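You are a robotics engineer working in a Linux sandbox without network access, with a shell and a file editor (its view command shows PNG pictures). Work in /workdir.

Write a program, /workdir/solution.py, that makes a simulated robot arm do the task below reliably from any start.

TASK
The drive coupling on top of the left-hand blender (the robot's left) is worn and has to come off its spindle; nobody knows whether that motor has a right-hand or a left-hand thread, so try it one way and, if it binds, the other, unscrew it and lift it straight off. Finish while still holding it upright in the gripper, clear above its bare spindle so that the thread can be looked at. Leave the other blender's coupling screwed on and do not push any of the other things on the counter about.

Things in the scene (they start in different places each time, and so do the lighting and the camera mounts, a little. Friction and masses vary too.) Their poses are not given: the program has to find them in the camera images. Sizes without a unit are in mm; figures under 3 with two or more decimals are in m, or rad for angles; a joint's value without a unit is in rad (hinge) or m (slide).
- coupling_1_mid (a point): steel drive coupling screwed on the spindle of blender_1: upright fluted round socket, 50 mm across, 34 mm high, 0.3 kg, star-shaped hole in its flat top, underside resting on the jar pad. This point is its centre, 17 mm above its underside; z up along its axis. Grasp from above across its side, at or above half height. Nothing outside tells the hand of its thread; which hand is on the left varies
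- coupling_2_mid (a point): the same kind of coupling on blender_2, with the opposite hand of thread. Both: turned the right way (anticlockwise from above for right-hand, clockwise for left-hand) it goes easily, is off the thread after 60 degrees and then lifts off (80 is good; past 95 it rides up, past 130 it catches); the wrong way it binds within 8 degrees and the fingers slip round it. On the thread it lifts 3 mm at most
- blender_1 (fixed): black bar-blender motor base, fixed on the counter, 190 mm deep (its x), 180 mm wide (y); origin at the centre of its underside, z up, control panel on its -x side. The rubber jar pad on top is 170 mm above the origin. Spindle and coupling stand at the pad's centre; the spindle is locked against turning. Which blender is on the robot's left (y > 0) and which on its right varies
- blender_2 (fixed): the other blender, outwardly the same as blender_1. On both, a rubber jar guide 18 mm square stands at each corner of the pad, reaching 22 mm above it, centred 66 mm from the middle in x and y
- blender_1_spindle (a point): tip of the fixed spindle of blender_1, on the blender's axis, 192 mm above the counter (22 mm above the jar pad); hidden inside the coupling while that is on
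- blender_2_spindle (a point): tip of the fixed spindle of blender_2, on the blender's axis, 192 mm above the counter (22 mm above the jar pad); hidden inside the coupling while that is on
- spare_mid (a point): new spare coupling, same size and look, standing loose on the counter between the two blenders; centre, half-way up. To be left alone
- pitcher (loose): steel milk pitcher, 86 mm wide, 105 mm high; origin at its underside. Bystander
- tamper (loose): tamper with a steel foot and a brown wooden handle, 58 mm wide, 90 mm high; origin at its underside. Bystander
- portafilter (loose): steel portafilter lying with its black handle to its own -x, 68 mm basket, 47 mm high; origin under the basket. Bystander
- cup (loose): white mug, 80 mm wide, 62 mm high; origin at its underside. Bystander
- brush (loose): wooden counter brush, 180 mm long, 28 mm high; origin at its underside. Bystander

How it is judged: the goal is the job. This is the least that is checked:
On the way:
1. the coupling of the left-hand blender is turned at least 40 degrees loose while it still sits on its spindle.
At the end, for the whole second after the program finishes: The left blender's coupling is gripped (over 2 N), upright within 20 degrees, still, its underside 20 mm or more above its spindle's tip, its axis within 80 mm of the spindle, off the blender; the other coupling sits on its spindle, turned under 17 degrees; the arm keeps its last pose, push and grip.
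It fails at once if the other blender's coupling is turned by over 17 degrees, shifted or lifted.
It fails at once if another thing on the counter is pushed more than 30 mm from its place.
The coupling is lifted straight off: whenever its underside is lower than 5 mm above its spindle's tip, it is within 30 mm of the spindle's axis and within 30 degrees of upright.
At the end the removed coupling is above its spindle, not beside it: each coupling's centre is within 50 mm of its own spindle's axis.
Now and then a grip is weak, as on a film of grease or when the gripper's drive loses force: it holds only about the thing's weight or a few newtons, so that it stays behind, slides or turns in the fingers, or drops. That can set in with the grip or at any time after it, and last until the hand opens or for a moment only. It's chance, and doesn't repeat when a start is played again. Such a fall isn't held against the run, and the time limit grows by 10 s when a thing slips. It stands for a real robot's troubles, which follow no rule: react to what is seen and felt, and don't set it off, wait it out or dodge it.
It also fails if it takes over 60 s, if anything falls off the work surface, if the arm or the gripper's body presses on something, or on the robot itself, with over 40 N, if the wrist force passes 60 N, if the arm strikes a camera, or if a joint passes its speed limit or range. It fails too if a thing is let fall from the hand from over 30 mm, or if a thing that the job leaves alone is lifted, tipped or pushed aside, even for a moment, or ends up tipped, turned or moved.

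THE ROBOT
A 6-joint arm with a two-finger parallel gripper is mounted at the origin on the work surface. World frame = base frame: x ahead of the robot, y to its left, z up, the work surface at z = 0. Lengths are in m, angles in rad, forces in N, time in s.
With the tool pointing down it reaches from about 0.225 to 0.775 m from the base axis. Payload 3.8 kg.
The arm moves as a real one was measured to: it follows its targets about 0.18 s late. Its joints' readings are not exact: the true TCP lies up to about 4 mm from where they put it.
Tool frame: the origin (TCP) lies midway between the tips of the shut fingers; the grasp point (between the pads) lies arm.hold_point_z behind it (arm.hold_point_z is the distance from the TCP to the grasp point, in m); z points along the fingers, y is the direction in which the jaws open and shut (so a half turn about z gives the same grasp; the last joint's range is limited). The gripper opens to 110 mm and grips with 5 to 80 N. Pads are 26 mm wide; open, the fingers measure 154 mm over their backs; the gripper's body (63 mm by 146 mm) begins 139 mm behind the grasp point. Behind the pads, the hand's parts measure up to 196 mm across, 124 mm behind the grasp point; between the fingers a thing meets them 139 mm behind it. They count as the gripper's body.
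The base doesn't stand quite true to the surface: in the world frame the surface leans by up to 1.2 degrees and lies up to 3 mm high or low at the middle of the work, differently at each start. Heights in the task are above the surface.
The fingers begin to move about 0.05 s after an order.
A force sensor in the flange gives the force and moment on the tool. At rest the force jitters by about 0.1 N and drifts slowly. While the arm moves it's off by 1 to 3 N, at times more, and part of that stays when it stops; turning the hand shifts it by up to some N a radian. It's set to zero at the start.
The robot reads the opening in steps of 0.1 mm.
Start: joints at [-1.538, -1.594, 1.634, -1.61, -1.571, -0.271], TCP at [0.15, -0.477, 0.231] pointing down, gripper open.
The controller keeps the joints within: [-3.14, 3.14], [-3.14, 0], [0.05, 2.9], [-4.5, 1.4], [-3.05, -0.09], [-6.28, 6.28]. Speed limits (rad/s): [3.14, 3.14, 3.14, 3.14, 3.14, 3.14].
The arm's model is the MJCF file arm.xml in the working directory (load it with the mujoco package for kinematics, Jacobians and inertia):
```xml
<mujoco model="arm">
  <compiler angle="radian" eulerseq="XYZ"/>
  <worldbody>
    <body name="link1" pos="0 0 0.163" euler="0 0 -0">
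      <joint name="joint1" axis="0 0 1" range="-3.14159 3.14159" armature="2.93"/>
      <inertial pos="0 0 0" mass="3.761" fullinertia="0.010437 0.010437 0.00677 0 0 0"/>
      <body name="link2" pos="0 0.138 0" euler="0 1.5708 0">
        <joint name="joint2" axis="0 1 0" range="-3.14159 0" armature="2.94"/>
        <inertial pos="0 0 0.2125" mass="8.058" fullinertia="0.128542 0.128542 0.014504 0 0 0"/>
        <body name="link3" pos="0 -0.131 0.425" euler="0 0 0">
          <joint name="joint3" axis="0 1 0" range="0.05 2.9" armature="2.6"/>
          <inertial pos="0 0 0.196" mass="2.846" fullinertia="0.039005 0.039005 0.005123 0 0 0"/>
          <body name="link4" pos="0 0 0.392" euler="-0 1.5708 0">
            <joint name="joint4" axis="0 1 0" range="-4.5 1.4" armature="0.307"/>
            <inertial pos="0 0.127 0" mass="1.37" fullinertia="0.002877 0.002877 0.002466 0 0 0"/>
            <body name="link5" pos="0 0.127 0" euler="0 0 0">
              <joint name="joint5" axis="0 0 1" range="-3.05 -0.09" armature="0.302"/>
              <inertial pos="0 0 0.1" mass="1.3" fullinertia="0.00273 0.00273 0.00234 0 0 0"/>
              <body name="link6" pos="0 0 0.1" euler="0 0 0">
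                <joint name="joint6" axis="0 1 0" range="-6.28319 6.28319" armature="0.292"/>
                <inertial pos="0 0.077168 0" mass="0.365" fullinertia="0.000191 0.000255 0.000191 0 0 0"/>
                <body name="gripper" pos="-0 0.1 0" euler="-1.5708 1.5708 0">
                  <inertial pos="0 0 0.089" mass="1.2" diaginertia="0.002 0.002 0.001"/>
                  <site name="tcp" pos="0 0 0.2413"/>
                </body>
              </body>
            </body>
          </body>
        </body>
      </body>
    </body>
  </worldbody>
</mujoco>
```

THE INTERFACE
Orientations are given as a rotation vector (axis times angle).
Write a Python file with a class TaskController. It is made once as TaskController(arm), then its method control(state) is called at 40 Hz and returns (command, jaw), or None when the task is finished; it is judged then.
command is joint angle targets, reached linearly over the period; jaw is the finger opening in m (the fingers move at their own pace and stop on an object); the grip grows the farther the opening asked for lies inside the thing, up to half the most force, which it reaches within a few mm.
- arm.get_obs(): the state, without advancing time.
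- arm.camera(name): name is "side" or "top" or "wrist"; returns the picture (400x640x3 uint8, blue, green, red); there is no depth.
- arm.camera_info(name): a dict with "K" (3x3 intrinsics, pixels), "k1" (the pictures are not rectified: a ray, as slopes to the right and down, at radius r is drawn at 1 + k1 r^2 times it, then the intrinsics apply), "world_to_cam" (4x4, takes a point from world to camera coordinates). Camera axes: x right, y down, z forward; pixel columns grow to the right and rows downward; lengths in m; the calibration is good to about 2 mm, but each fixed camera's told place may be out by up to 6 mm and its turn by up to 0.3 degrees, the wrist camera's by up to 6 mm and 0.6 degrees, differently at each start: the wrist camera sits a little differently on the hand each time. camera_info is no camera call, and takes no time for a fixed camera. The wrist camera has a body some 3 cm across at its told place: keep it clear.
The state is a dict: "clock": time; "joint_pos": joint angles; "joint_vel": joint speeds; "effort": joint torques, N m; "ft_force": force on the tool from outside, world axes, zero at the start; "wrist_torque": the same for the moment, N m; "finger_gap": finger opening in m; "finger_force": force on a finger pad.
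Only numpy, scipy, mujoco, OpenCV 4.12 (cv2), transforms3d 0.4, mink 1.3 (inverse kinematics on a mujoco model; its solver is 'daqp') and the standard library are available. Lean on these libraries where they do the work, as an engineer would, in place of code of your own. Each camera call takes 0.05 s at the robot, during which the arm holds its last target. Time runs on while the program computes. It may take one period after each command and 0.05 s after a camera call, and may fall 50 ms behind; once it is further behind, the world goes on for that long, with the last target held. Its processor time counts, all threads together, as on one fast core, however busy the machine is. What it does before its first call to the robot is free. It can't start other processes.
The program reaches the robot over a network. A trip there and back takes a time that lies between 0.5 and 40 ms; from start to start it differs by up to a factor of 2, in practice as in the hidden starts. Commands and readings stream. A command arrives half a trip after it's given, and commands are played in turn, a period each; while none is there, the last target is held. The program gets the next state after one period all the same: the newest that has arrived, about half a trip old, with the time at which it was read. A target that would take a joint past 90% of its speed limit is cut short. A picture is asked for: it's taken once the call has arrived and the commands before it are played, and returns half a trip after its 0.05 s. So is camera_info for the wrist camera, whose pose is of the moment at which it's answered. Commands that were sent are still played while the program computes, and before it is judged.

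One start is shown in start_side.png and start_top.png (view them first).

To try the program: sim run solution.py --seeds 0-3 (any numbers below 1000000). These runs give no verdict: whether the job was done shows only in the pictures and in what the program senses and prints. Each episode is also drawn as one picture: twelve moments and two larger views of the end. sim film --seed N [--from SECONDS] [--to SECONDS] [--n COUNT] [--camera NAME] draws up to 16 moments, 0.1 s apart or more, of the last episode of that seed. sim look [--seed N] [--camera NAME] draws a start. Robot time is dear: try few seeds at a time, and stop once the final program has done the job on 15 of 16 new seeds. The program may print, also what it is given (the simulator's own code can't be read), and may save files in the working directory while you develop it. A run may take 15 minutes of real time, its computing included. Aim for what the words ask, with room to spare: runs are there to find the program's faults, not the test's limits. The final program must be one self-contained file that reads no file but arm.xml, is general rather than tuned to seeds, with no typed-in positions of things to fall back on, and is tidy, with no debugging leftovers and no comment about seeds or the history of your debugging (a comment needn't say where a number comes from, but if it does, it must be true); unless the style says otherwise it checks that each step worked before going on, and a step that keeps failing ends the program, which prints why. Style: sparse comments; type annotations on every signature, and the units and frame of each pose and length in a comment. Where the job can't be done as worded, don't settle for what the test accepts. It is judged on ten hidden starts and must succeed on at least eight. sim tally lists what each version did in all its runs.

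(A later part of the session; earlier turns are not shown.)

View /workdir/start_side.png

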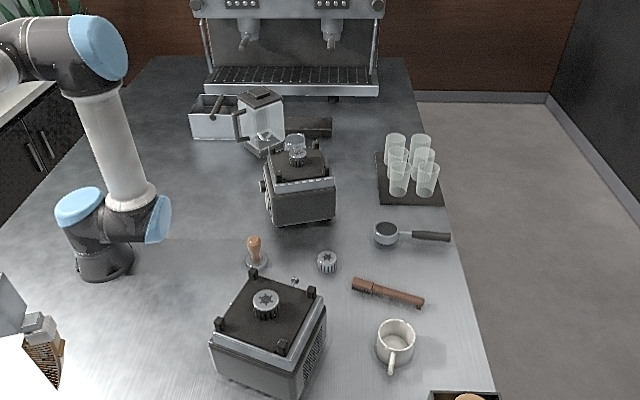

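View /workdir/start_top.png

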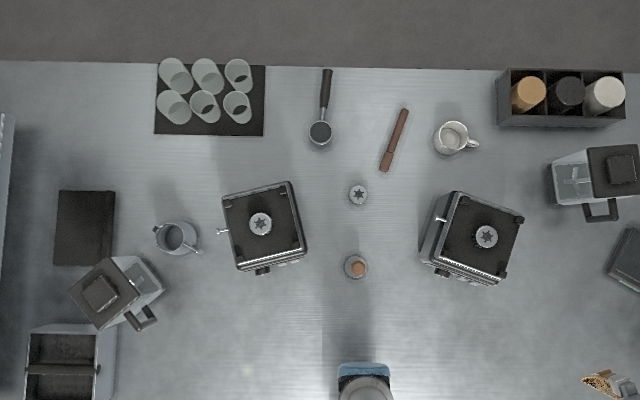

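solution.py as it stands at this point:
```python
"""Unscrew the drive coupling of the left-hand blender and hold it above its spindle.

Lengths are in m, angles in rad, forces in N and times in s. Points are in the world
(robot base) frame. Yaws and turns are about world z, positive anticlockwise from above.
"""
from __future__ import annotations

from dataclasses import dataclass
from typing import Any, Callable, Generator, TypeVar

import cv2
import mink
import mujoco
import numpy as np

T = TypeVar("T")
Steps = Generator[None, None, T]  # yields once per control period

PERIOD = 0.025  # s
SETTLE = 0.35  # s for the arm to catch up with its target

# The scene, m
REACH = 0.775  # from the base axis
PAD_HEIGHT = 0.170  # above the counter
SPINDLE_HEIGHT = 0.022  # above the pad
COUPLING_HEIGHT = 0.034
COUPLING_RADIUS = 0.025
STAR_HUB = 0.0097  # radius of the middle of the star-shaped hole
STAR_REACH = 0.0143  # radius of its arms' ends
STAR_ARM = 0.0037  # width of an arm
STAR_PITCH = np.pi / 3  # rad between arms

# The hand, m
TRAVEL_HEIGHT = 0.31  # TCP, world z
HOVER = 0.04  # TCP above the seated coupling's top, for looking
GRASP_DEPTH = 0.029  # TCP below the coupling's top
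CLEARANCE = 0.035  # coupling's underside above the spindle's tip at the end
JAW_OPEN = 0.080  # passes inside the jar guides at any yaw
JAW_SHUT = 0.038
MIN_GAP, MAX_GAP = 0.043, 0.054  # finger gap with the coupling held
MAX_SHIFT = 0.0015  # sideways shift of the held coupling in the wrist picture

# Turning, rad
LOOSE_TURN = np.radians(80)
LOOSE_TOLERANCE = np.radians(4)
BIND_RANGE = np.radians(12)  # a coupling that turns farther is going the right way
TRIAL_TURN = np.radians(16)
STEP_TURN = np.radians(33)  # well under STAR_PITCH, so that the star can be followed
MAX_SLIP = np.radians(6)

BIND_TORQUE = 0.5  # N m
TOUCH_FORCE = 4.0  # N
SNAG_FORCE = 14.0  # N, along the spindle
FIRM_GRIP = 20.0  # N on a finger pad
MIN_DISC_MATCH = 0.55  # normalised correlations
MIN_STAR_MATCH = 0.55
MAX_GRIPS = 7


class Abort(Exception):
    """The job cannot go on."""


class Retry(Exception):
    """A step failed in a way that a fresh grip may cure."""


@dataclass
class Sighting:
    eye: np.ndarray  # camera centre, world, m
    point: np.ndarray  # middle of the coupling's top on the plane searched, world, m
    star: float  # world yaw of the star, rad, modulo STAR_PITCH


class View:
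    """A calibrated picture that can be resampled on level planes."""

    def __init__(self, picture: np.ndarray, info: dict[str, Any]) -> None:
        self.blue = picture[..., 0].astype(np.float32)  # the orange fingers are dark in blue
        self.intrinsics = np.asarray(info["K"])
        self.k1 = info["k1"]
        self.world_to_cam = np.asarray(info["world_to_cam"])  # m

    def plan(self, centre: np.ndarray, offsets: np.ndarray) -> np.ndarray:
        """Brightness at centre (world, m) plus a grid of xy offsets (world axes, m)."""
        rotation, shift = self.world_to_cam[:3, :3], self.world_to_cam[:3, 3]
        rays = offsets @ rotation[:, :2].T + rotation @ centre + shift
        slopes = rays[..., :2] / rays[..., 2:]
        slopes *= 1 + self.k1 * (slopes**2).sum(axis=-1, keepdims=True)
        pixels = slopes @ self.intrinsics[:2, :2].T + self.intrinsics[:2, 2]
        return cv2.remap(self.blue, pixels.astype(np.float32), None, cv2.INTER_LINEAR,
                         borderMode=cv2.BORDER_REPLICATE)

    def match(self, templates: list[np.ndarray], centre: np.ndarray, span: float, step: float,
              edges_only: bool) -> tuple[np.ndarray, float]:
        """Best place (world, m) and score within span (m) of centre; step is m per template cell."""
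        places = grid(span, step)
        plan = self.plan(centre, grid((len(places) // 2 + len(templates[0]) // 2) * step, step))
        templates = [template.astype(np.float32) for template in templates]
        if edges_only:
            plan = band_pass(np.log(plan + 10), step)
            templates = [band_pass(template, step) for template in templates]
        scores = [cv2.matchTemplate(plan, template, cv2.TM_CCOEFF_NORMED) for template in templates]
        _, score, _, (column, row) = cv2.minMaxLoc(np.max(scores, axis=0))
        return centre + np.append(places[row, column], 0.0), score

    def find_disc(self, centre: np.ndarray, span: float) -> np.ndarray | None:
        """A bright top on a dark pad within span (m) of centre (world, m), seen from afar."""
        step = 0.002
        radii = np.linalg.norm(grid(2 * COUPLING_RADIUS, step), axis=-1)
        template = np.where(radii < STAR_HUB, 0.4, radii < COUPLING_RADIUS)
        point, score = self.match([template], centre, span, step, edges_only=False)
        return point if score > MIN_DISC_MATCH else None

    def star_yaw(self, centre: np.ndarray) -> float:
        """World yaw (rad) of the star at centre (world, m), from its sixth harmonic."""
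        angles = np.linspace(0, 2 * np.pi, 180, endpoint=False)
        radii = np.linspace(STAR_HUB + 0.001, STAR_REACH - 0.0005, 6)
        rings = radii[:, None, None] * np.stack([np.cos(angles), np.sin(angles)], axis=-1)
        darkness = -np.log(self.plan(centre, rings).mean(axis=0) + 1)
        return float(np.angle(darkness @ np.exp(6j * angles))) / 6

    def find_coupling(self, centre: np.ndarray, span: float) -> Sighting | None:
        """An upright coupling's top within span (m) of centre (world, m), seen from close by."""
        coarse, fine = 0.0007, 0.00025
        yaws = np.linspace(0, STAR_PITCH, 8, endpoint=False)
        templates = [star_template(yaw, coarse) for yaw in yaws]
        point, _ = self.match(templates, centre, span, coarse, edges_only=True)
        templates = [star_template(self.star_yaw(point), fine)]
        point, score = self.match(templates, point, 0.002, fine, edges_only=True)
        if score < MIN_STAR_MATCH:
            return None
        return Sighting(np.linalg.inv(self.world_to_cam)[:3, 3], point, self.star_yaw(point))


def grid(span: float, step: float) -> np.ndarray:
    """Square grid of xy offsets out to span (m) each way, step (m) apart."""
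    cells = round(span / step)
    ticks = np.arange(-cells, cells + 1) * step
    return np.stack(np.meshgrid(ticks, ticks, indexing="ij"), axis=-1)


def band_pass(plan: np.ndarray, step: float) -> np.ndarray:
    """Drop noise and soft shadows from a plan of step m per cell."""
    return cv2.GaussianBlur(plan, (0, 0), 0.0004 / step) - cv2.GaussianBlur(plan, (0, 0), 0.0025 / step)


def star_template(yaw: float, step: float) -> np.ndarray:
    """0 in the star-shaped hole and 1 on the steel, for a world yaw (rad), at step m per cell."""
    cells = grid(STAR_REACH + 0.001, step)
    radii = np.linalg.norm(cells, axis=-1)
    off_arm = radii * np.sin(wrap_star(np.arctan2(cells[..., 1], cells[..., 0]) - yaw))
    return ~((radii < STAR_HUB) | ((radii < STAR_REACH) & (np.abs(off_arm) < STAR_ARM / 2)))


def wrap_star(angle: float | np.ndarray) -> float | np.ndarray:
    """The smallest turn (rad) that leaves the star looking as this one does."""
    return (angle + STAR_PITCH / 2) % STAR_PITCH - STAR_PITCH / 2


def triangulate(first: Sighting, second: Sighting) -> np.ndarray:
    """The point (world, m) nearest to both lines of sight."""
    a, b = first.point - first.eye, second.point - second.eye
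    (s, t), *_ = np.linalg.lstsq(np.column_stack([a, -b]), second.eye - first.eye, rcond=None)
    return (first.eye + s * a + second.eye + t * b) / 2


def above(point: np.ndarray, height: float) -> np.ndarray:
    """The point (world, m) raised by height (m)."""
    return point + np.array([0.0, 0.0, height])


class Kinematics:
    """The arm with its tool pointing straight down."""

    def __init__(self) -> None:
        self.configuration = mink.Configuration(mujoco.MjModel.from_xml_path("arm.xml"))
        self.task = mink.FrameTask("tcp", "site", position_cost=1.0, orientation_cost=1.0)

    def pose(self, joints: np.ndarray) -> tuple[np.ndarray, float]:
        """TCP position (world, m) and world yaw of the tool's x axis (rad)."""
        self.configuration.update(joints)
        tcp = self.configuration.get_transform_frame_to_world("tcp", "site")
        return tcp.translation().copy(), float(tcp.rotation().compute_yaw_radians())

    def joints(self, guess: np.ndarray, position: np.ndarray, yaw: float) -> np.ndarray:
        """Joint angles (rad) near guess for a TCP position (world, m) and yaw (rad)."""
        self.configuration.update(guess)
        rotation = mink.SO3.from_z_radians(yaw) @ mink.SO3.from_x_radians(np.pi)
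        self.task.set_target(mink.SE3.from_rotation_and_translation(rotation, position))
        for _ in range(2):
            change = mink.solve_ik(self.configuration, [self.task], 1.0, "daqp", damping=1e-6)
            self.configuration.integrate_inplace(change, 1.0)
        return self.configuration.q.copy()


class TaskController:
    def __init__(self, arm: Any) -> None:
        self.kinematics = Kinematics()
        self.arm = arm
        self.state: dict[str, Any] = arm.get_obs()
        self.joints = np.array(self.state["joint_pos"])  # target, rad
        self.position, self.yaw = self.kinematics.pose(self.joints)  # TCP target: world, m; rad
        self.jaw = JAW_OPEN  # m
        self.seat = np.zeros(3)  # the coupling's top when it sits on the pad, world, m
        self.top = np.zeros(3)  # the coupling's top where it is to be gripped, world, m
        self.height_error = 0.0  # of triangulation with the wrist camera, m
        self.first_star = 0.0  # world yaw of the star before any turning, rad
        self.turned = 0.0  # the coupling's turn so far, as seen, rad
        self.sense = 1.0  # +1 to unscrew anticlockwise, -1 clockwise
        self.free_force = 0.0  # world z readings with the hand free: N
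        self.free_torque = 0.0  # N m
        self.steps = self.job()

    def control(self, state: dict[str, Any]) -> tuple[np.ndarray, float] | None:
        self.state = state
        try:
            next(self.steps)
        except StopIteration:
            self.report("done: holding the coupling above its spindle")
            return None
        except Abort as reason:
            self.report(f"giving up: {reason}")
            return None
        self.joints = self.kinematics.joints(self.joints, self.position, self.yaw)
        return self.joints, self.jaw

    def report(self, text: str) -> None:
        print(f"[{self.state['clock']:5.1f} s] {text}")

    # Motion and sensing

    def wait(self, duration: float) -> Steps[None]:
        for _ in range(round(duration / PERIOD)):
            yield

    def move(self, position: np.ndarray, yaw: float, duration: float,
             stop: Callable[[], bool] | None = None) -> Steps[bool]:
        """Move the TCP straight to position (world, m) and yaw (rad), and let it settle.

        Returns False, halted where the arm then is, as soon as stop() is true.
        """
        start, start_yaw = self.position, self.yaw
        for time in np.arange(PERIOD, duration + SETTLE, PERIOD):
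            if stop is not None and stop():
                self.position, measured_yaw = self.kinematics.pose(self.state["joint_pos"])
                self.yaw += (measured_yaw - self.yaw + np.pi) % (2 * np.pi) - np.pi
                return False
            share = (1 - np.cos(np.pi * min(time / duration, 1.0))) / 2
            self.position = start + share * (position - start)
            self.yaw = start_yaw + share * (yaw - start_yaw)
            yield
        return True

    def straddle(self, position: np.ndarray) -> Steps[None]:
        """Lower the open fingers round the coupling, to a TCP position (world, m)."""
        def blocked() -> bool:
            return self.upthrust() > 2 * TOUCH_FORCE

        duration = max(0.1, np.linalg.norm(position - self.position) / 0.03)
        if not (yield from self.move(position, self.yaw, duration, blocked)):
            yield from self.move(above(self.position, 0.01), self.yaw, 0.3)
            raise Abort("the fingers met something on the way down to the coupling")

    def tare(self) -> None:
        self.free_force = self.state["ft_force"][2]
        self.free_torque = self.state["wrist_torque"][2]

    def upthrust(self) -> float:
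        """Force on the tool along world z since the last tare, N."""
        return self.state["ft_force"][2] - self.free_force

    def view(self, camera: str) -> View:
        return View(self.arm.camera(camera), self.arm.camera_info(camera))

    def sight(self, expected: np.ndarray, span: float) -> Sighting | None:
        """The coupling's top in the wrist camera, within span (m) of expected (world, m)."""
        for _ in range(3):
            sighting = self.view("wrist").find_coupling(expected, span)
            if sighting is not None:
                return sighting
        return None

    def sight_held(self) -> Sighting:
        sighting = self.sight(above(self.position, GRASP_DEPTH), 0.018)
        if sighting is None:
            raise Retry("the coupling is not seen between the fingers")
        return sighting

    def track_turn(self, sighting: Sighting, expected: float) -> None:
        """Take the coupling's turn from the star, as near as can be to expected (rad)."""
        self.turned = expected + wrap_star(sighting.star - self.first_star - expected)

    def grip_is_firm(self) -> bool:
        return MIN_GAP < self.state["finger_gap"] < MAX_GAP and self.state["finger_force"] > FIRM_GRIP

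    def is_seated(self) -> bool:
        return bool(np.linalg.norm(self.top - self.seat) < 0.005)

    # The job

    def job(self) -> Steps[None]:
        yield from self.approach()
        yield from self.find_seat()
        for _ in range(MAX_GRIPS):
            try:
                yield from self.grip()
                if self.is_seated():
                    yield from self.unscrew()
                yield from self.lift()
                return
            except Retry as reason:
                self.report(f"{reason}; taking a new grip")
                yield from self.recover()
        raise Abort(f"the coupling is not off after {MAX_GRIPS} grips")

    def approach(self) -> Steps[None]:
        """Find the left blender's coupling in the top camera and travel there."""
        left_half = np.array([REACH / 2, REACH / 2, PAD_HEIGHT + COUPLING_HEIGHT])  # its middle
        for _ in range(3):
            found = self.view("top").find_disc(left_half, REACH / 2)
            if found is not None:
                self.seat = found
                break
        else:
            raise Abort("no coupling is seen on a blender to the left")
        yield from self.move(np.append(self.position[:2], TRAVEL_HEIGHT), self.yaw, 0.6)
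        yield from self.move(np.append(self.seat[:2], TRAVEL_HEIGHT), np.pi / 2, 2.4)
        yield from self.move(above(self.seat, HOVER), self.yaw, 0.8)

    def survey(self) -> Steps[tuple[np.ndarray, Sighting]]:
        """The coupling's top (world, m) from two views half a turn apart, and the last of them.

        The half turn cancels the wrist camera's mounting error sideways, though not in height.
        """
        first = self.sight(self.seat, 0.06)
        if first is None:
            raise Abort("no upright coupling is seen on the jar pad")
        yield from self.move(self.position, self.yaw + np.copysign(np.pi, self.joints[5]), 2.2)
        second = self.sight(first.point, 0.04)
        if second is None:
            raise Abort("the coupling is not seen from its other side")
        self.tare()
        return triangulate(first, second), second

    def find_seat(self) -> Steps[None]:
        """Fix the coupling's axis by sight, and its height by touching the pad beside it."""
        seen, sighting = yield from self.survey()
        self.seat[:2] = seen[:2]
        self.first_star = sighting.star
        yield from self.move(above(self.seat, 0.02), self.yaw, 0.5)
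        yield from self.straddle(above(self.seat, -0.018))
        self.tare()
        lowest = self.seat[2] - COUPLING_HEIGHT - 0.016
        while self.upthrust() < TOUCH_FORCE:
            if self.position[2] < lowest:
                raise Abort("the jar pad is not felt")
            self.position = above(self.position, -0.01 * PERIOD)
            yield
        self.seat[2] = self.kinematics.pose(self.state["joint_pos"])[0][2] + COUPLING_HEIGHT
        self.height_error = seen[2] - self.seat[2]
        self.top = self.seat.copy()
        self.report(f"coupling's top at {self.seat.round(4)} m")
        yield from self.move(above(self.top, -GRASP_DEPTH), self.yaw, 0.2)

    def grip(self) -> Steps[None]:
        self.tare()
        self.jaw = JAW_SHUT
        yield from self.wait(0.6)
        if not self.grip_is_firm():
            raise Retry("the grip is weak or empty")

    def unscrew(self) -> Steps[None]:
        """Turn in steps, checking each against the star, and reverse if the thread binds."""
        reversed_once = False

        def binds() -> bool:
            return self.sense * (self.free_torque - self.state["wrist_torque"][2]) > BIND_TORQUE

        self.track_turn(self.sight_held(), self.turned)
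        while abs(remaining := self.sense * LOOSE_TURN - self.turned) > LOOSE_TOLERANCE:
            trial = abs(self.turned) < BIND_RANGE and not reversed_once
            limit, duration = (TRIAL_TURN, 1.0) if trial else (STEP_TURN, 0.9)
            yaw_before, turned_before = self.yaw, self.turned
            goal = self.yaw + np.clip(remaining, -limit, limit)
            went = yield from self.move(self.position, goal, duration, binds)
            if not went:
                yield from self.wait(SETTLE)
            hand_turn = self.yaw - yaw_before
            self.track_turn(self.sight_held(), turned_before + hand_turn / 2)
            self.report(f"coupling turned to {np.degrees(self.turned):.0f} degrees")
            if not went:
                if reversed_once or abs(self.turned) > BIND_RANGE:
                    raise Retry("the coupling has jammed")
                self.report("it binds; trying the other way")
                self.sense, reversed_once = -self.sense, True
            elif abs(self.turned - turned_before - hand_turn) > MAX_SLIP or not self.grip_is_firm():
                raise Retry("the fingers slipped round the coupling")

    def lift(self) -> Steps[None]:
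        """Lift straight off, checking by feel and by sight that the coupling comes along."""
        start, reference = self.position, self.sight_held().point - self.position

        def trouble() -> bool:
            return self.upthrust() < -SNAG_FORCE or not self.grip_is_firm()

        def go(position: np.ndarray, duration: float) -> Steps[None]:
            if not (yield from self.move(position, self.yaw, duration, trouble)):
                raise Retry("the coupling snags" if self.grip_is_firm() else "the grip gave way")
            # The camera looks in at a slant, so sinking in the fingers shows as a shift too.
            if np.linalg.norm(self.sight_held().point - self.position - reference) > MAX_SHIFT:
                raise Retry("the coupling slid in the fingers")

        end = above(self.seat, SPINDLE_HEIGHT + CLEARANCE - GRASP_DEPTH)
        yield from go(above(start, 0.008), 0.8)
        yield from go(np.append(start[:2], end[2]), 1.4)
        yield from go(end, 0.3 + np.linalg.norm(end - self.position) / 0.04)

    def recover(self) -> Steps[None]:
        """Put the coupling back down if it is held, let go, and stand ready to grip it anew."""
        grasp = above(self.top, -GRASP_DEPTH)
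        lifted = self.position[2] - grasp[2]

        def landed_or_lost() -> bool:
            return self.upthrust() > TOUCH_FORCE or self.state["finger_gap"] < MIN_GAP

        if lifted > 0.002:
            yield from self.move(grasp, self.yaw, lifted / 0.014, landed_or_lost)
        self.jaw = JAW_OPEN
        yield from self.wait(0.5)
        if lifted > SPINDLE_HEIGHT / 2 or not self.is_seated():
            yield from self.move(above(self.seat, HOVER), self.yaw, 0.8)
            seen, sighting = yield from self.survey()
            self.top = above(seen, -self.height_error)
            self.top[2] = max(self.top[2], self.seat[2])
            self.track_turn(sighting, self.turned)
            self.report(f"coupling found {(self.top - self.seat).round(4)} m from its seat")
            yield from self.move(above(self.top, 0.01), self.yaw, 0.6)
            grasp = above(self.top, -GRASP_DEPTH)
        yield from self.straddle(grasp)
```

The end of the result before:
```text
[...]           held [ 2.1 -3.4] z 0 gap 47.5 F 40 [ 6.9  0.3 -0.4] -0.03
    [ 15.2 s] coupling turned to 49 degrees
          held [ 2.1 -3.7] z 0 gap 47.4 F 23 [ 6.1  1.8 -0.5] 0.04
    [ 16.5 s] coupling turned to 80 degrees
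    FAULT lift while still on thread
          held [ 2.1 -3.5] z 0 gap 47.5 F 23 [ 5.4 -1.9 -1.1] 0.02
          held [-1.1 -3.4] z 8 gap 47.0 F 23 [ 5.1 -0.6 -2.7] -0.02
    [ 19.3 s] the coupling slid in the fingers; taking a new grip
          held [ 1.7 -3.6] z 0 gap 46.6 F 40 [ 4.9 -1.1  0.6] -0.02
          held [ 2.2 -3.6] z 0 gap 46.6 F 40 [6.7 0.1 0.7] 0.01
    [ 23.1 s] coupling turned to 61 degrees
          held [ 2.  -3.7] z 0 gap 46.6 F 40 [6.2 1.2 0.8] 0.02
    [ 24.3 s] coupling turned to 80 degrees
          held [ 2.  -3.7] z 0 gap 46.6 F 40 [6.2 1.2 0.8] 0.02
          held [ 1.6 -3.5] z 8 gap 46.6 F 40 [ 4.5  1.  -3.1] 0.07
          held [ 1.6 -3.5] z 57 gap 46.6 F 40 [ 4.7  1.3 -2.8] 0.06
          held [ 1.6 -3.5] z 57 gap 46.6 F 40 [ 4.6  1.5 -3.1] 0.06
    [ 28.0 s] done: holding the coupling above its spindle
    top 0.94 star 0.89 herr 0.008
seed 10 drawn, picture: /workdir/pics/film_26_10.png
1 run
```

```bash
cd /workdir; python3 - <<'E'
import pickle,glob,numpy as np,itertools
for f in sorted(glob.glob('dev/r_*')):
    L,P=pickle.load(open(f,'rb'))
    out=[]
    for k,g in itertools.groupby([l for l in L if l[0]>12],key=lambda l:int(round(l[6]/3)*3)):
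        g=list(g)
        if k>0: out.append(f'{g[0][0]:.1f}:{k}x{len(g)}')
    print(f[6:12],' '.join(out))
E
```

```text
0.4651 12.5:36x1 12.5:39x340
0.4863 12.1:33x1 12.1:39x308
0.4942 12.4:36x1 12.4:39x461 31.3:36x1 31.3:39x157
0.4970 12.0:39x266 19.0:9x1 19.0:3x2 19.8:6x1 19.8:15x1 19.9:21x1 19.9:18x1 19.9:6x1 19.9:3x1 26.7:33x1 26.8:39x206
0.5143 12.0:39x339
0.5171 12.0:33x1 12.0:39x269 19.1:12x1 19.1:6x1 19.2:3x1 26.7:27x1 26.7:39x158
0.5207 12.1:36x1 12.1:39x300 20.0:9x1 20.0:3x2 27.6:42x1 27.6:39x160
0.5244 12.0:39x297
0.5501 12.5:33x1 12.5:39x73 14.5:3x1 15.5:27x1 15.5:39x484 28.1:3x1 35.0:27x1 35.0:39x157
0.5572 12.0:39x182 16.8:42x1 16.9:33x1 16.9:30x49 19.4:27x1 19.4:39x117 22.5:12x1 22.5:6x1 22.6:3x1 23.3:3x1 23.4:6x1 23.4:9x1 23.4:15x1 23.4:9x1 23.4:6x1 30.3:27x1 30.3:39x157
0.5590 12.1:36x1 12.2:39x132 15.6:42x1 15.7:27x1 15.7:24x179 21.4:27x1 21.4:39x254
```

```bash
cd /workdir; sed -i 's/^FIRM_GRIP = 20.0  # N on a finger pad/FIRM_GRIP = 35.0  # N on a finger pad; a sound grip reads 40/' solution.py; sed -n '185,420p' solution.py; sim run solution.py --seeds 100-107
```

```text

    def joints(self, guess: np.ndarray, position: np.ndarray, yaw: float) -> np.ndarray:
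        """Joint angles (rad) near guess for a TCP position (world, m) and yaw (rad)."""
        self.configuration.update(guess)
        rotation = mink.SO3.from_z_radians(yaw) @ mink.SO3.from_x_radians(np.pi)
        self.task.set_target(mink.SE3.from_rotation_and_translation(rotation, position))
        for _ in range(2):
            change = mink.solve_ik(self.configuration, [self.task], 1.0, "daqp", damping=1e-6)
            self.configuration.integrate_inplace(change, 1.0)
        return self.configuration.q.copy()


class TaskController:
    def __init__(self, arm: Any) -> None:
        self.kinematics = Kinematics()
        self.arm = arm
        self.state: dict[str, Any] = arm.get_obs()
        self.joints = np.array(self.state["joint_pos"])  # target, rad
        self.position, self.yaw = self.kinematics.pose(self.joints)  # TCP target: world, m; rad
        self.jaw = JAW_OPEN  # m
        self.seat = np.zeros(3)  # the coupling's top when it sits on the pad, world, m
        self.top = np.zeros(3)  # the coupling's top where it is to be gripped, world, m
        self.height_error = 0.0  # of triangulation with the wrist camera, m
        self.first_star = 0.0  # world yaw of the star before any turning, rad
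        self.turned = 0.0  # the coupling's turn so far, as seen, rad
        self.sense = 1.0  # +1 to unscrew anticlockwise, -1 clockwise
        self.free_force = 0.0  # world z readings with the hand free: N
        self.free_torque = 0.0  # N m
        self.steps = self.job()

    def control(self, state: dict[str, Any]) -> tuple[np.ndarray, float] | None:
        self.state = state
        try:
            next(self.steps)
        except StopIteration:
            self.report("done: holding the coupling above its spindle")
            return None
        except Abort as reason:
            self.report(f"giving up: {reason}")
            return None
        self.joints = self.kinematics.joints(self.joints, self.position, self.yaw)
        return self.joints, self.jaw

    def report(self, text: str) -> None:
        print(f"[{self.state['clock']:5.1f} s] {text}")

    # Motion and sensing

    def wait(self, duration: float) -> Steps[None]:
        for _ in range(round(duration / PERIOD)):
            yield

    def move(self, position: np.ndarray, yaw: float, duration: float,
             stop: Callable[[], bool] | None = None) -> Steps[bool]:
        """Move the TCP straight to position (world, m) and yaw (rad), and let it settle.

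        Returns False, halted where the arm then is, as soon as stop() is true.
        """
        start, start_yaw = self.position, self.yaw
        for time in np.arange(PERIOD, duration + SETTLE, PERIOD):
            if stop is not None and stop():
                self.position, measured_yaw = self.kinematics.pose(self.state["joint_pos"])
                self.yaw += (measured_yaw - self.yaw + np.pi) % (2 * np.pi) - np.pi
                return False
            share = (1 - np.cos(np.pi * min(time / duration, 1.0))) / 2
            self.position = start + share * (position - start)
            self.yaw = start_yaw + share * (yaw - start_yaw)
            yield
        return True

    def straddle(self, position: np.ndarray) -> Steps[None]:
        """Lower the open fingers round the coupling, to a TCP position (world, m)."""
        def blocked() -> bool:
            return self.upthrust() > 2 * TOUCH_FORCE

        duration = max(0.1, np.linalg.norm(position - self.position) / 0.03)
        if not (yield from self.move(position, self.yaw, duration, blocked)):
            yield from self.move(above(self.position, 0.01), self.yaw, 0.3)
            raise Abort("the fingers met something on the way down to the coupling")

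    def tare(self) -> None:
        self.free_force = self.state["ft_force"][2]
        self.free_torque = self.state["wrist_torque"][2]

    def upthrust(self) -> float:
        """Force on the tool along world z since the last tare, N."""
        return self.state["ft_force"][2] - self.free_force

    def view(self, camera: str) -> View:
        return View(self.arm.camera(camera), self.arm.camera_info(camera))

    def sight(self, expected: np.ndarray, span: float) -> Sighting | None:
        """The coupling's top in the wrist camera, within span (m) of expected (world, m)."""
        for _ in range(3):
            sighting = self.view("wrist").find_coupling(expected, span)
            if sighting is not None:
                return sighting
        return None

    def sight_held(self) -> Sighting:
        sighting = self.sight(above(self.position, GRASP_DEPTH), 0.018)
        if sighting is None:
            raise Retry("the coupling is not seen between the fingers")
        return sighting

    def track_turn(self, sighting: Sighting, expected: float) -> None:
        """Take the coupling's turn from the star, as near as can be to expected (rad)."""
        self.turned = expected + wrap_star(sighting.star - self.first_star - expected)

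    def grip_is_firm(self) -> bool:
        return MIN_GAP < self.state["finger_gap"] < MAX_GAP and self.state["finger_force"] > FIRM_GRIP

    def is_seated(self) -> bool:
        return bool(np.linalg.norm(self.top - self.seat) < 0.005)

    # The job

    def job(self) -> Steps[None]:
        yield from self.approach()
        yield from self.find_seat()
        for _ in range(MAX_GRIPS):
            try:
                yield from self.grip()
                if self.is_seated():
                    yield from self.unscrew()
                yield from self.lift()
                return
            except Retry as reason:
                self.report(f"{reason}; taking a new grip")
                yield from self.recover()
        raise Abort(f"the coupling is not off after {MAX_GRIPS} grips")

    def approach(self) -> Steps[None]:
        """Find the left blender's coupling in the top camera and travel there."""
        left_half = np.array([REACH / 2, REACH / 2, PAD_HEIGHT + COUPLING_HEIGHT])  # its middle
        for _ in range(3):
            found = self.view("top").find_disc(left_half, REACH / 2)
            if found is not None:
                self.seat = found
                break
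        else:
            raise Abort("no coupling is seen on a blender to the left")
        yield from self.move(np.append(self.position[:2], TRAVEL_HEIGHT), self.yaw, 0.6)
        yield from self.move(np.append(self.seat[:2], TRAVEL_HEIGHT), np.pi / 2, 2.4)
        yield from self.move(above(self.seat, HOVER), self.yaw, 0.8)

    def survey(self) -> Steps[tuple[np.ndarray, Sighting]]:
        """The coupling's top (world, m) from two views half a turn apart, and the last of them.

        The half turn cancels the wrist camera's mounting error sideways, though not in height.
        """
        first = self.sight(self.seat, 0.06)
        if first is None:
            raise Abort("no upright coupling is seen on the jar pad")
        yield from self.move(self.position, self.yaw + np.copysign(np.pi, self.joints[5]), 2.2)
        second = self.sight(first.point, 0.04)
        if second is None:
            raise Abort("the coupling is not seen from its other side")
        self.tare()
        return triangulate(first, second), second

    def find_seat(self) -> Steps[None]:
        """Fix the coupling's axis by sight, and its height by touching the pad beside it."""
        seen, sighting = yield from self.survey()
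        self.seat[:2] = seen[:2]
        self.first_star = sighting.star
        yield from self.move(above(self.seat, 0.02), self.yaw, 0.5)
        yield from self.straddle(above(self.seat, -0.018))
        self.tare()
        lowest = self.seat[2] - COUPLING_HEIGHT - 0.016
        while self.upthrust() < TOUCH_FORCE:
            if self.position[2] < lowest:
                raise Abort("the jar pad is not felt")
            self.position = above(self.position, -0.01 * PERIOD)
            yield
        self.seat[2] = self.kinematics.pose(self.state["joint_pos"])[0][2] + COUPLING_HEIGHT
        self.height_error = seen[2] - self.seat[2]
        self.top = self.seat.copy()
        self.report(f"coupling's top at {self.seat.round(4)} m")
        yield from self.move(above(self.top, -GRASP_DEPTH), self.yaw, 0.2)

    def grip(self) -> Steps[None]:
        self.tare()
        self.jaw = JAW_SHUT
        yield from self.wait(0.6)
        if not self.grip_is_firm():
            raise Retry("the grip is weak or empty")

    def unscrew(self) -> Steps[None]:
        """Turn in steps, checking each against the star, and reverse if the thread binds."""
        reversed_once = False

        def binds() -> bool:
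            return self.sense * (self.free_torque - self.state["wrist_torque"][2]) > BIND_TORQUE

        self.track_turn(self.sight_held(), self.turned)
        while abs(remaining := self.sense * LOOSE_TURN - self.turned) > LOOSE_TOLERANCE:
            trial = abs(self.turned) < BIND_RANGE and not reversed_once
            limit, duration = (TRIAL_TURN, 1.0) if trial else (STEP_TURN, 0.9)
            yaw_before, turned_before = self.yaw, self.turned
            goal = self.yaw + np.clip(remaining, -limit, limit)
            went = yield from self.move(self.position, goal, duration, binds)
            if not went:
                yield from self.wait(SETTLE)
            hand_turn = self.yaw - yaw_before
            self.track_turn(self.sight_held(), turned_before + hand_turn / 2)
            self.report(f"coupling turned to {np.degrees(self.turned):.0f} degrees")
            if not went:
                if reversed_once or abs(self.turned) > BIND_RANGE:
                    raise Retry("the coupling has jammed")
                self.report("it binds; trying the other way")
                self.sense, reversed_once = -self.sense, True
            elif abs(self.turned - turned_before - hand_turn) > MAX_SLIP or not self.grip_is_firm():
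                raise Retry("the fingers slipped round the coupling")

    def lift(self) -> Steps[None]:
        """Lift straight off, checking by feel and by sight that the coupling comes along."""
        start, reference = self.position, self.sight_held().point - self.position

        def trouble() -> bool:
            return self.upthrust() < -SNAG_FORCE or not self.grip_is_firm()

        def go(position: np.ndarray, duration: float) -> Steps[None]:
            if not (yield from self.move(position, self.yaw, duration, trouble)):
                raise Retry("the coupling snags" if self.grip_is_firm() else "the grip gave way")
            # The camera looks in at a slant, so sinking in the fingers shows as a shift too.
            if np.linalg.norm(self.sight_held().point - self.position - reference) > MAX_SHIFT:
                raise Retry("the coupling slid in the fingers")

        end = above(self.seat, SPINDLE_HEIGHT + CLEARANCE - GRASP_DEPTH)
        yield from go(above(start, 0.008), 0.8)
        yield from go(np.append(start[:2], end[2]), 1.4)
        yield from go(end, 0.3 + np.linalg.norm(end - self.position) / 0.04)

    def recover(self) -> Steps[None]:
        """Put the coupling back down if it is held, let go, and stand ready to grip it anew."""
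seed 100: ran (21.85 s)
  peaks (forces smoothed over 0.04 s; joint_speed as a share of its limit): {'wrist_N': 8.11, 'joint_speed': 0.7}
  printed:
    [ 11.7 s] coupling's top at [0.5461 0.2377 0.2038] m
    [ 14.2 s] coupling turned to 15 degrees
    [ 15.5 s] coupling turned to 49 degrees
    [ 16.8 s] coupling turned to 80 degrees
    [ 20.5 s] done: holding the coupling above its spindle
seed 101: ran (22.97 s)
  peaks (forces smoothed over 0.04 s; joint_speed as a share of its limit): {'wrist_N': 7.82, 'joint_speed': 0.7}
  printed:
    [ 12.0 s] coupling's top at [0.5508 0.2157 0.2012] m
    [ 14.0 s] coupling turned to 4 degrees
    [ 14.0 s] it binds; trying the other way
    [ 15.3 s] coupling turned to -29 degrees
    [ 16.6 s] coupling turned to -62 degrees
    [ 17.9 s] coupling turned to -80 degrees
    [ 21.6 s] done: holding the coupling above its spindle
seed 102: ran (21.93 s)
  peaks (forces smoothed over 0.04 s; joint_speed as a share of its limit): {'wrist_N': 9.97, 'joint_speed': 0.7}
  printed:
    [ 11.8 s] coupling's top at [0.4759 0.2343 0.2034] m
    [ 14.3 s] coupling turned to 16 degrees
    [ 15.6 s] coupling turned to 49 degrees
    [ 16.9 s] coupling turned to 80 degrees
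    [ 20.6 s] done: holding the coupling above its spindle
seed 103: ran (22.14 s)
  peaks (forces smoothed over 0.04 s; joint_speed as a share of its limit): {'wrist_N': 9.0, 'joint_speed': 0.7}
  printed:
    [ 12.0 s] coupling's top at [0.5049 0.2769 0.2012] m
    [ 14.5 s] coupling turned to 16 degrees
    [ 15.8 s] coupling turned to 49 degrees
    [ 17.1 s] coupling turned to 80 degrees
    [ 20.8 s] done: holding the coupling above its spindle
seed 104: ran (21.84 s)
  peaks (forces smoothed over 0.04 s; joint_speed as a share of its limit): {'wrist_N': 9.05, 'joint_speed': 0.7}
  printed:
    [ 11.6 s] coupling's top at [0.5458 0.2454 0.2052] m
    [ 14.2 s] coupling turned to 16 degrees
    [ 15.4 s] coupling turned to 49 degrees
    [ 16.7 s] coupling turned to 80 degrees
    [ 20.5 s] done: holding the coupling above its spindle
seed 105: ran (21.54 s)
  peaks (forces smoothed over 0.04 s; joint_speed as a share of its limit): {'wrist_N': 8.9, 'joint_speed': 0.7}
  printed:
    [ 11.4 s] coupling's top at [0.5257 0.2777 0.2071] m
    [ 13.9 s] coupling turned to 15 degrees
    [ 15.2 s] coupling turned to 48 degrees
    [ 16.5 s] coupling turned to 81 degrees
    [ 20.2 s] done: holding the coupling above its spindle
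seed 106: ran (22.76 s)
  peaks (forces smoothed over 0.04 s; joint_speed as a share of its limit): {'wrist_N': 7.11, 'joint_speed': 0.7}
  printed:
    [ 11.7 s] coupling's top at [0.5564 0.18   0.2047] m
    [ 13.8 s] coupling turned to 4 degrees
    [ 13.8 s] it binds; trying the other way
    [ 15.1 s] coupling turned to -28 degrees
    [ 16.3 s] coupling turned to -61 degrees
    [ 17.6 s] coupling turned to -80 degrees
    [ 21.4 s] done: holding the coupling above its spindle
seed 107: ran (21.93 s)
  peaks (forces smoothed over 0.04 s; joint_speed as a share of its limit): {'wrist_N': 8.98, 'joint_speed': 0.7}
  printed:
    [ 11.8 s] coupling's top at [0.5264 0.2274 0.2033] m
    [ 14.3 s] coupling turned to 16 degrees
    [ 15.6 s] coupling turned to 49 degrees
    [ 16.9 s] coupling turned to 80 degrees
    [ 20.6 s] done: holding the coupling above its spindle
seed 100 drawn, picture: /workdir/pics/film_34_100.png
seed 101 drawn, picture: /workdir/pics/film_34_101.png
seed 102 drawn, picture: /workdir/pics/film_34_102.png
seed 103 drawn, picture: /workdir/pics/film_34_103.png
seed 104 drawn, picture: /workdir/pics/film_34_104.png
seed 105 drawn, picture: /workdir/pics/film_34_105.png
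seed 106 drawn, picture: /workdir/pics/film_34_106.png
seed 107 drawn, picture: /workdir/pics/film_34_107.png
8 run
```

```bash
cd /workdir; sim run solution.py --seeds 108-115 | grep -v "turned to [-1-7]*[0-9] deg"; sim tally; python3 - <<'E'
import cv2,glob,numpy as np
fs=[sorted(glob.glob(f'pics/film_*_{s}.png'))[-1] for s in range(100,116)]
T=[]
for f,s in zip(fs,range(100,116)):
    a=cv2.imread(f)
    side=cv2.resize(a[470:560,1005:1095],(240,240),interpolation=cv2.INTER_CUBIC)
    t=np.hstack([side,cv2.resize(a[740:1060,140:460],(240,240))]);cv2.putText(t,str(s),(5,20),0,0.7,(0,255,255),2);T.append(t)
cv2.imwrite('dev/w.png',np.vstack([np.hstack(T[i:i+4]) for i in range(0,16,4)]))
E
```

View /workdir/dev/w.png

```text
seed 108: ran (23.05 s)
  peaks (forces smoothed over 0.04 s; joint_speed as a share of its limit): {'wrist_N': 7.13, 'joint_speed': 0.7}
  printed:
    [ 11.4 s] coupling's top at [0.5423 0.2394 0.2074] m
    [ 12.5 s] the grip is weak or empty; taking a new grip
    [ 18.0 s] coupling turned to 80 degrees
    [ 21.7 s] done: holding the coupling above its spindle
seed 109: ran (22.77 s)
  peaks (forces smoothed over 0.04 s; joint_speed as a share of its limit): {'wrist_N': 8.55, 'joint_speed': 0.7}
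  printed:
    [ 11.8 s] coupling's top at [0.5132 0.2664 0.2034] m
    [ 13.8 s] it binds; trying the other way
    [ 17.7 s] coupling turned to -80 degrees
    [ 21.4 s] done: holding the coupling above its spindle
seed 110: ran (22.62 s)
  peaks (forces smoothed over 0.04 s; joint_speed as a share of its limit): {'wrist_N': 8.62, 'joint_speed': 0.7}
  printed:
    [ 11.6 s] coupling's top at [0.5493 0.2282 0.2048] m
    [ 13.7 s] it binds; trying the other way
    [ 17.6 s] coupling turned to -80 degrees
    [ 21.3 s] done: holding the coupling above its spindle
seed 111: ran (22.56 s)
  peaks (forces smoothed over 0.04 s; joint_speed as a share of its limit): {'wrist_N': 9.45, 'joint_speed': 0.7}
  printed:
    [ 11.5 s] coupling's top at [0.5413 0.1867 0.2056] m
    [ 13.6 s] it binds; trying the other way
    [ 17.5 s] coupling turned to -80 degrees
    [ 21.2 s] done: holding the coupling above its spindle
seed 112: ran (22.37 s)
  peaks (forces smoothed over 0.04 s; joint_speed as a share of its limit): {'wrist_N': 7.77, 'joint_speed': 0.7}
  printed:
    [ 12.2 s] coupling's top at [0.4693 0.2643 0.1989] m
    [ 17.3 s] coupling turned to 80 degrees
    [ 21.0 s] done: holding the coupling above its spindle
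seed 113: ran (21.53 s)
  peaks (forces smoothed over 0.04 s; joint_speed as a share of its limit): {'wrist_N': 10.32, 'joint_speed': 0.7}
  printed:
    [ 11.4 s] coupling's top at [0.468  0.1917 0.2071] m
    [ 16.5 s] coupling turned to 80 degrees
    [ 20.2 s] done: holding the coupling above its spindle
seed 114: ran (22.99 s)
  peaks (forces smoothed over 0.04 s; joint_speed as a share of its limit): {'wrist_N': 7.36, 'joint_speed': 0.7}
  printed:
    [ 12.0 s] coupling's top at [0.5313 0.1946 0.2011] m
    [ 14.1 s] it binds; trying the other way
    [ 17.9 s] coupling turned to -81 degrees
    [ 21.6 s] done: holding the coupling above its spindle
seed 115: ran (22.83 s)
  peaks (forces smoothed over 0.04 s; joint_speed as a share of its limit): {'wrist_N': 9.31, 'joint_speed': 0.7}
  printed:
    [ 11.8 s] coupling's top at [0.5321 0.2399 0.2026] m
    [ 13.9 s] it binds; trying the other way
    [ 17.8 s] coupling turned to -80 degrees
    [ 21.5 s] done: holding the coupling above its spindle
seed 108 drawn, picture: /workdir/pics/film_42_108.png
seed 109 drawn, picture: /workdir/pics/film_42_109.png
seed 110 drawn, picture: /workdir/pics/film_42_110.png
seed 111 drawn, picture: /workdir/pics/film_42_111.png
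seed 112 drawn, picture: /workdir/pics/film_42_112.png
seed 113 drawn, picture: /workdir/pics/film_42_113.png
seed 114 drawn, picture: /workdir/pics/film_42_114.png
seed 115 drawn, picture: /workdir/pics/film_42_115.png
8 run
version 1, dev/probe.py: 12 runs, on seeds 0-11; peak wrist force 0 N, highest fall 0 mm, largest shift of a thing to be left alone 0 mm
version 2, dev/e1.py: 2 runs, on seeds 0-1; peak wrist force 11 N, highest fall 0 mm, largest shift of a thing to be left alone 0 mm
version 3, dev/d.py: 4 runs, on seeds 0-3; peak wrist force 10 N, highest fall 0 mm, largest shift of a thing to be left alone 0 mm
version 4, dev/d_drop.py: 3 runs, on seeds 4-6; peak wrist force 44 N, highest fall 33 mm, largest shift of a thing to be left alone 0 mm
version 5, dev/d_drop.py: 2 runs, on seeds 6-7; peak wrist force 8 N, highest fall 36 mm, largest shift of a thing to be left alone 0 mm
version 6, dev/d_back.py: 2 runs, on seeds 8-9; peak wrist force 9 N, highest fall 0 mm, largest shift of a thing to be left alone 0 mm
version 7, dev/d_snag.py: 1 runs, on seeds 10; peak wrist force 9 N, highest fall 0 mm, largest shift of a thing to be left alone 0 mm
version 8, solution.py as it stands: 16 runs, on seeds 100-115; peak wrist force 10 N, highest fall 0 mm, largest shift of a thing to be left alone 0 mm
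```

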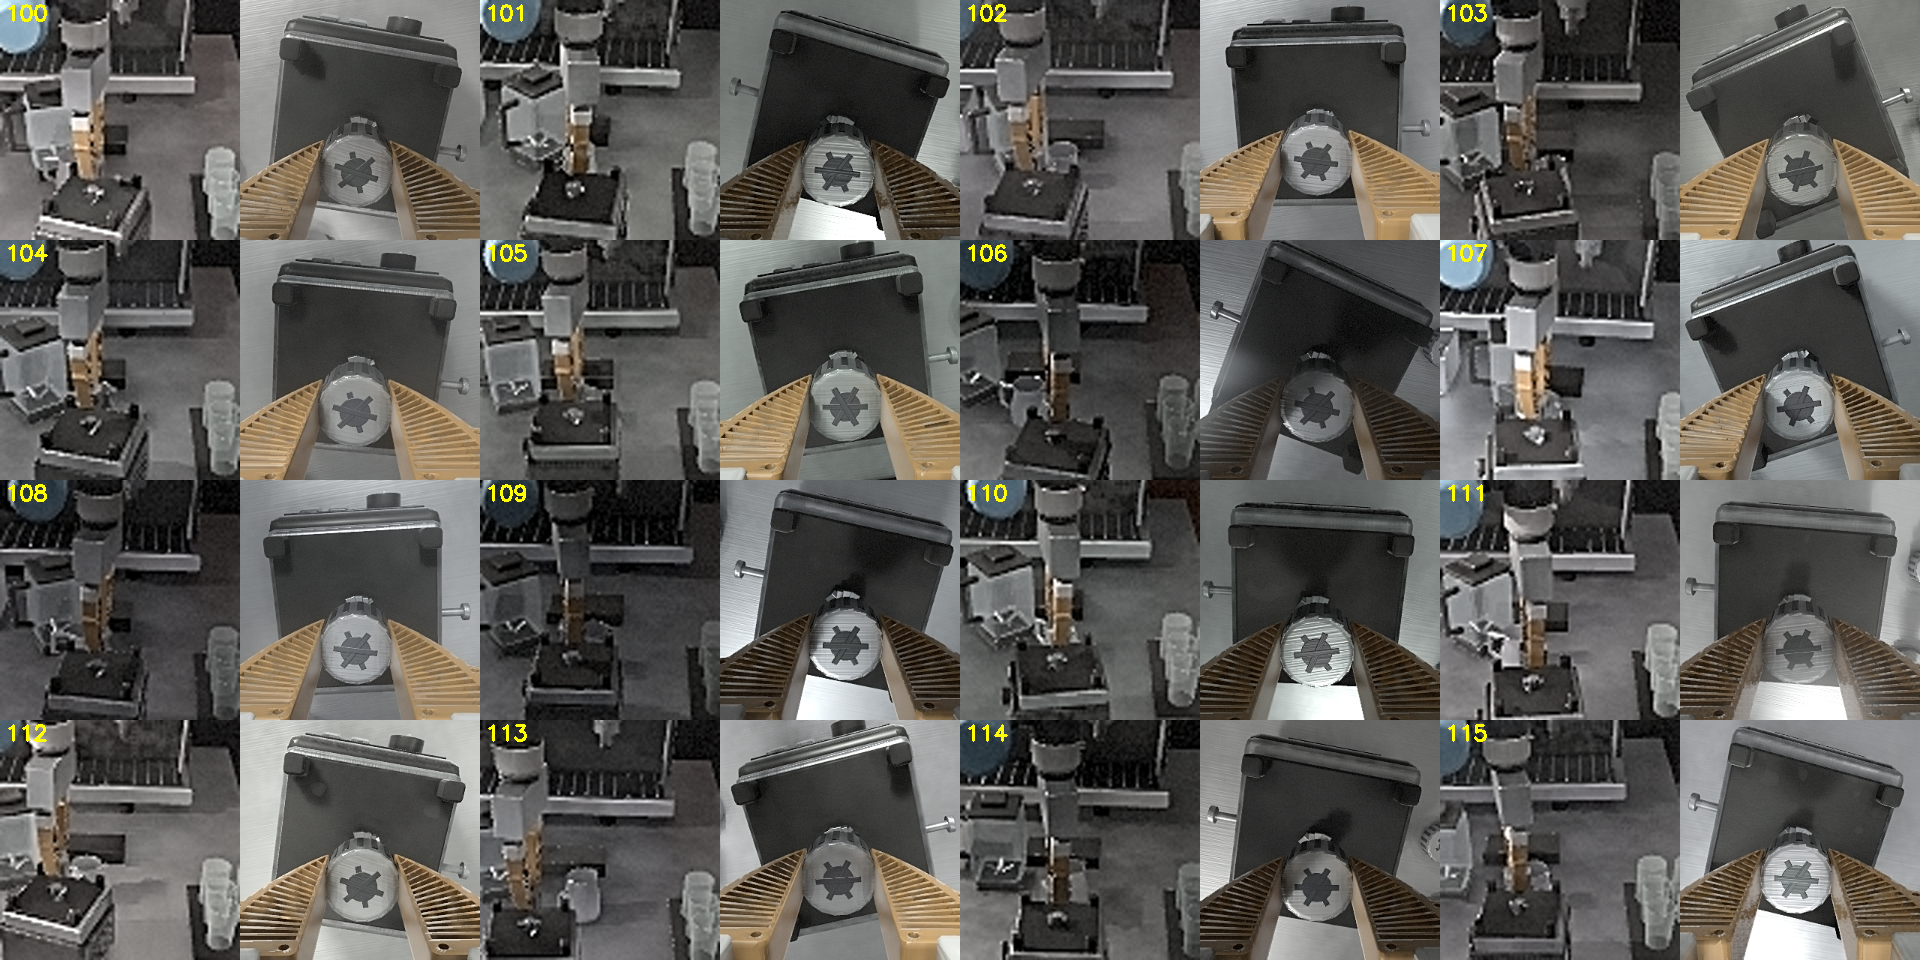

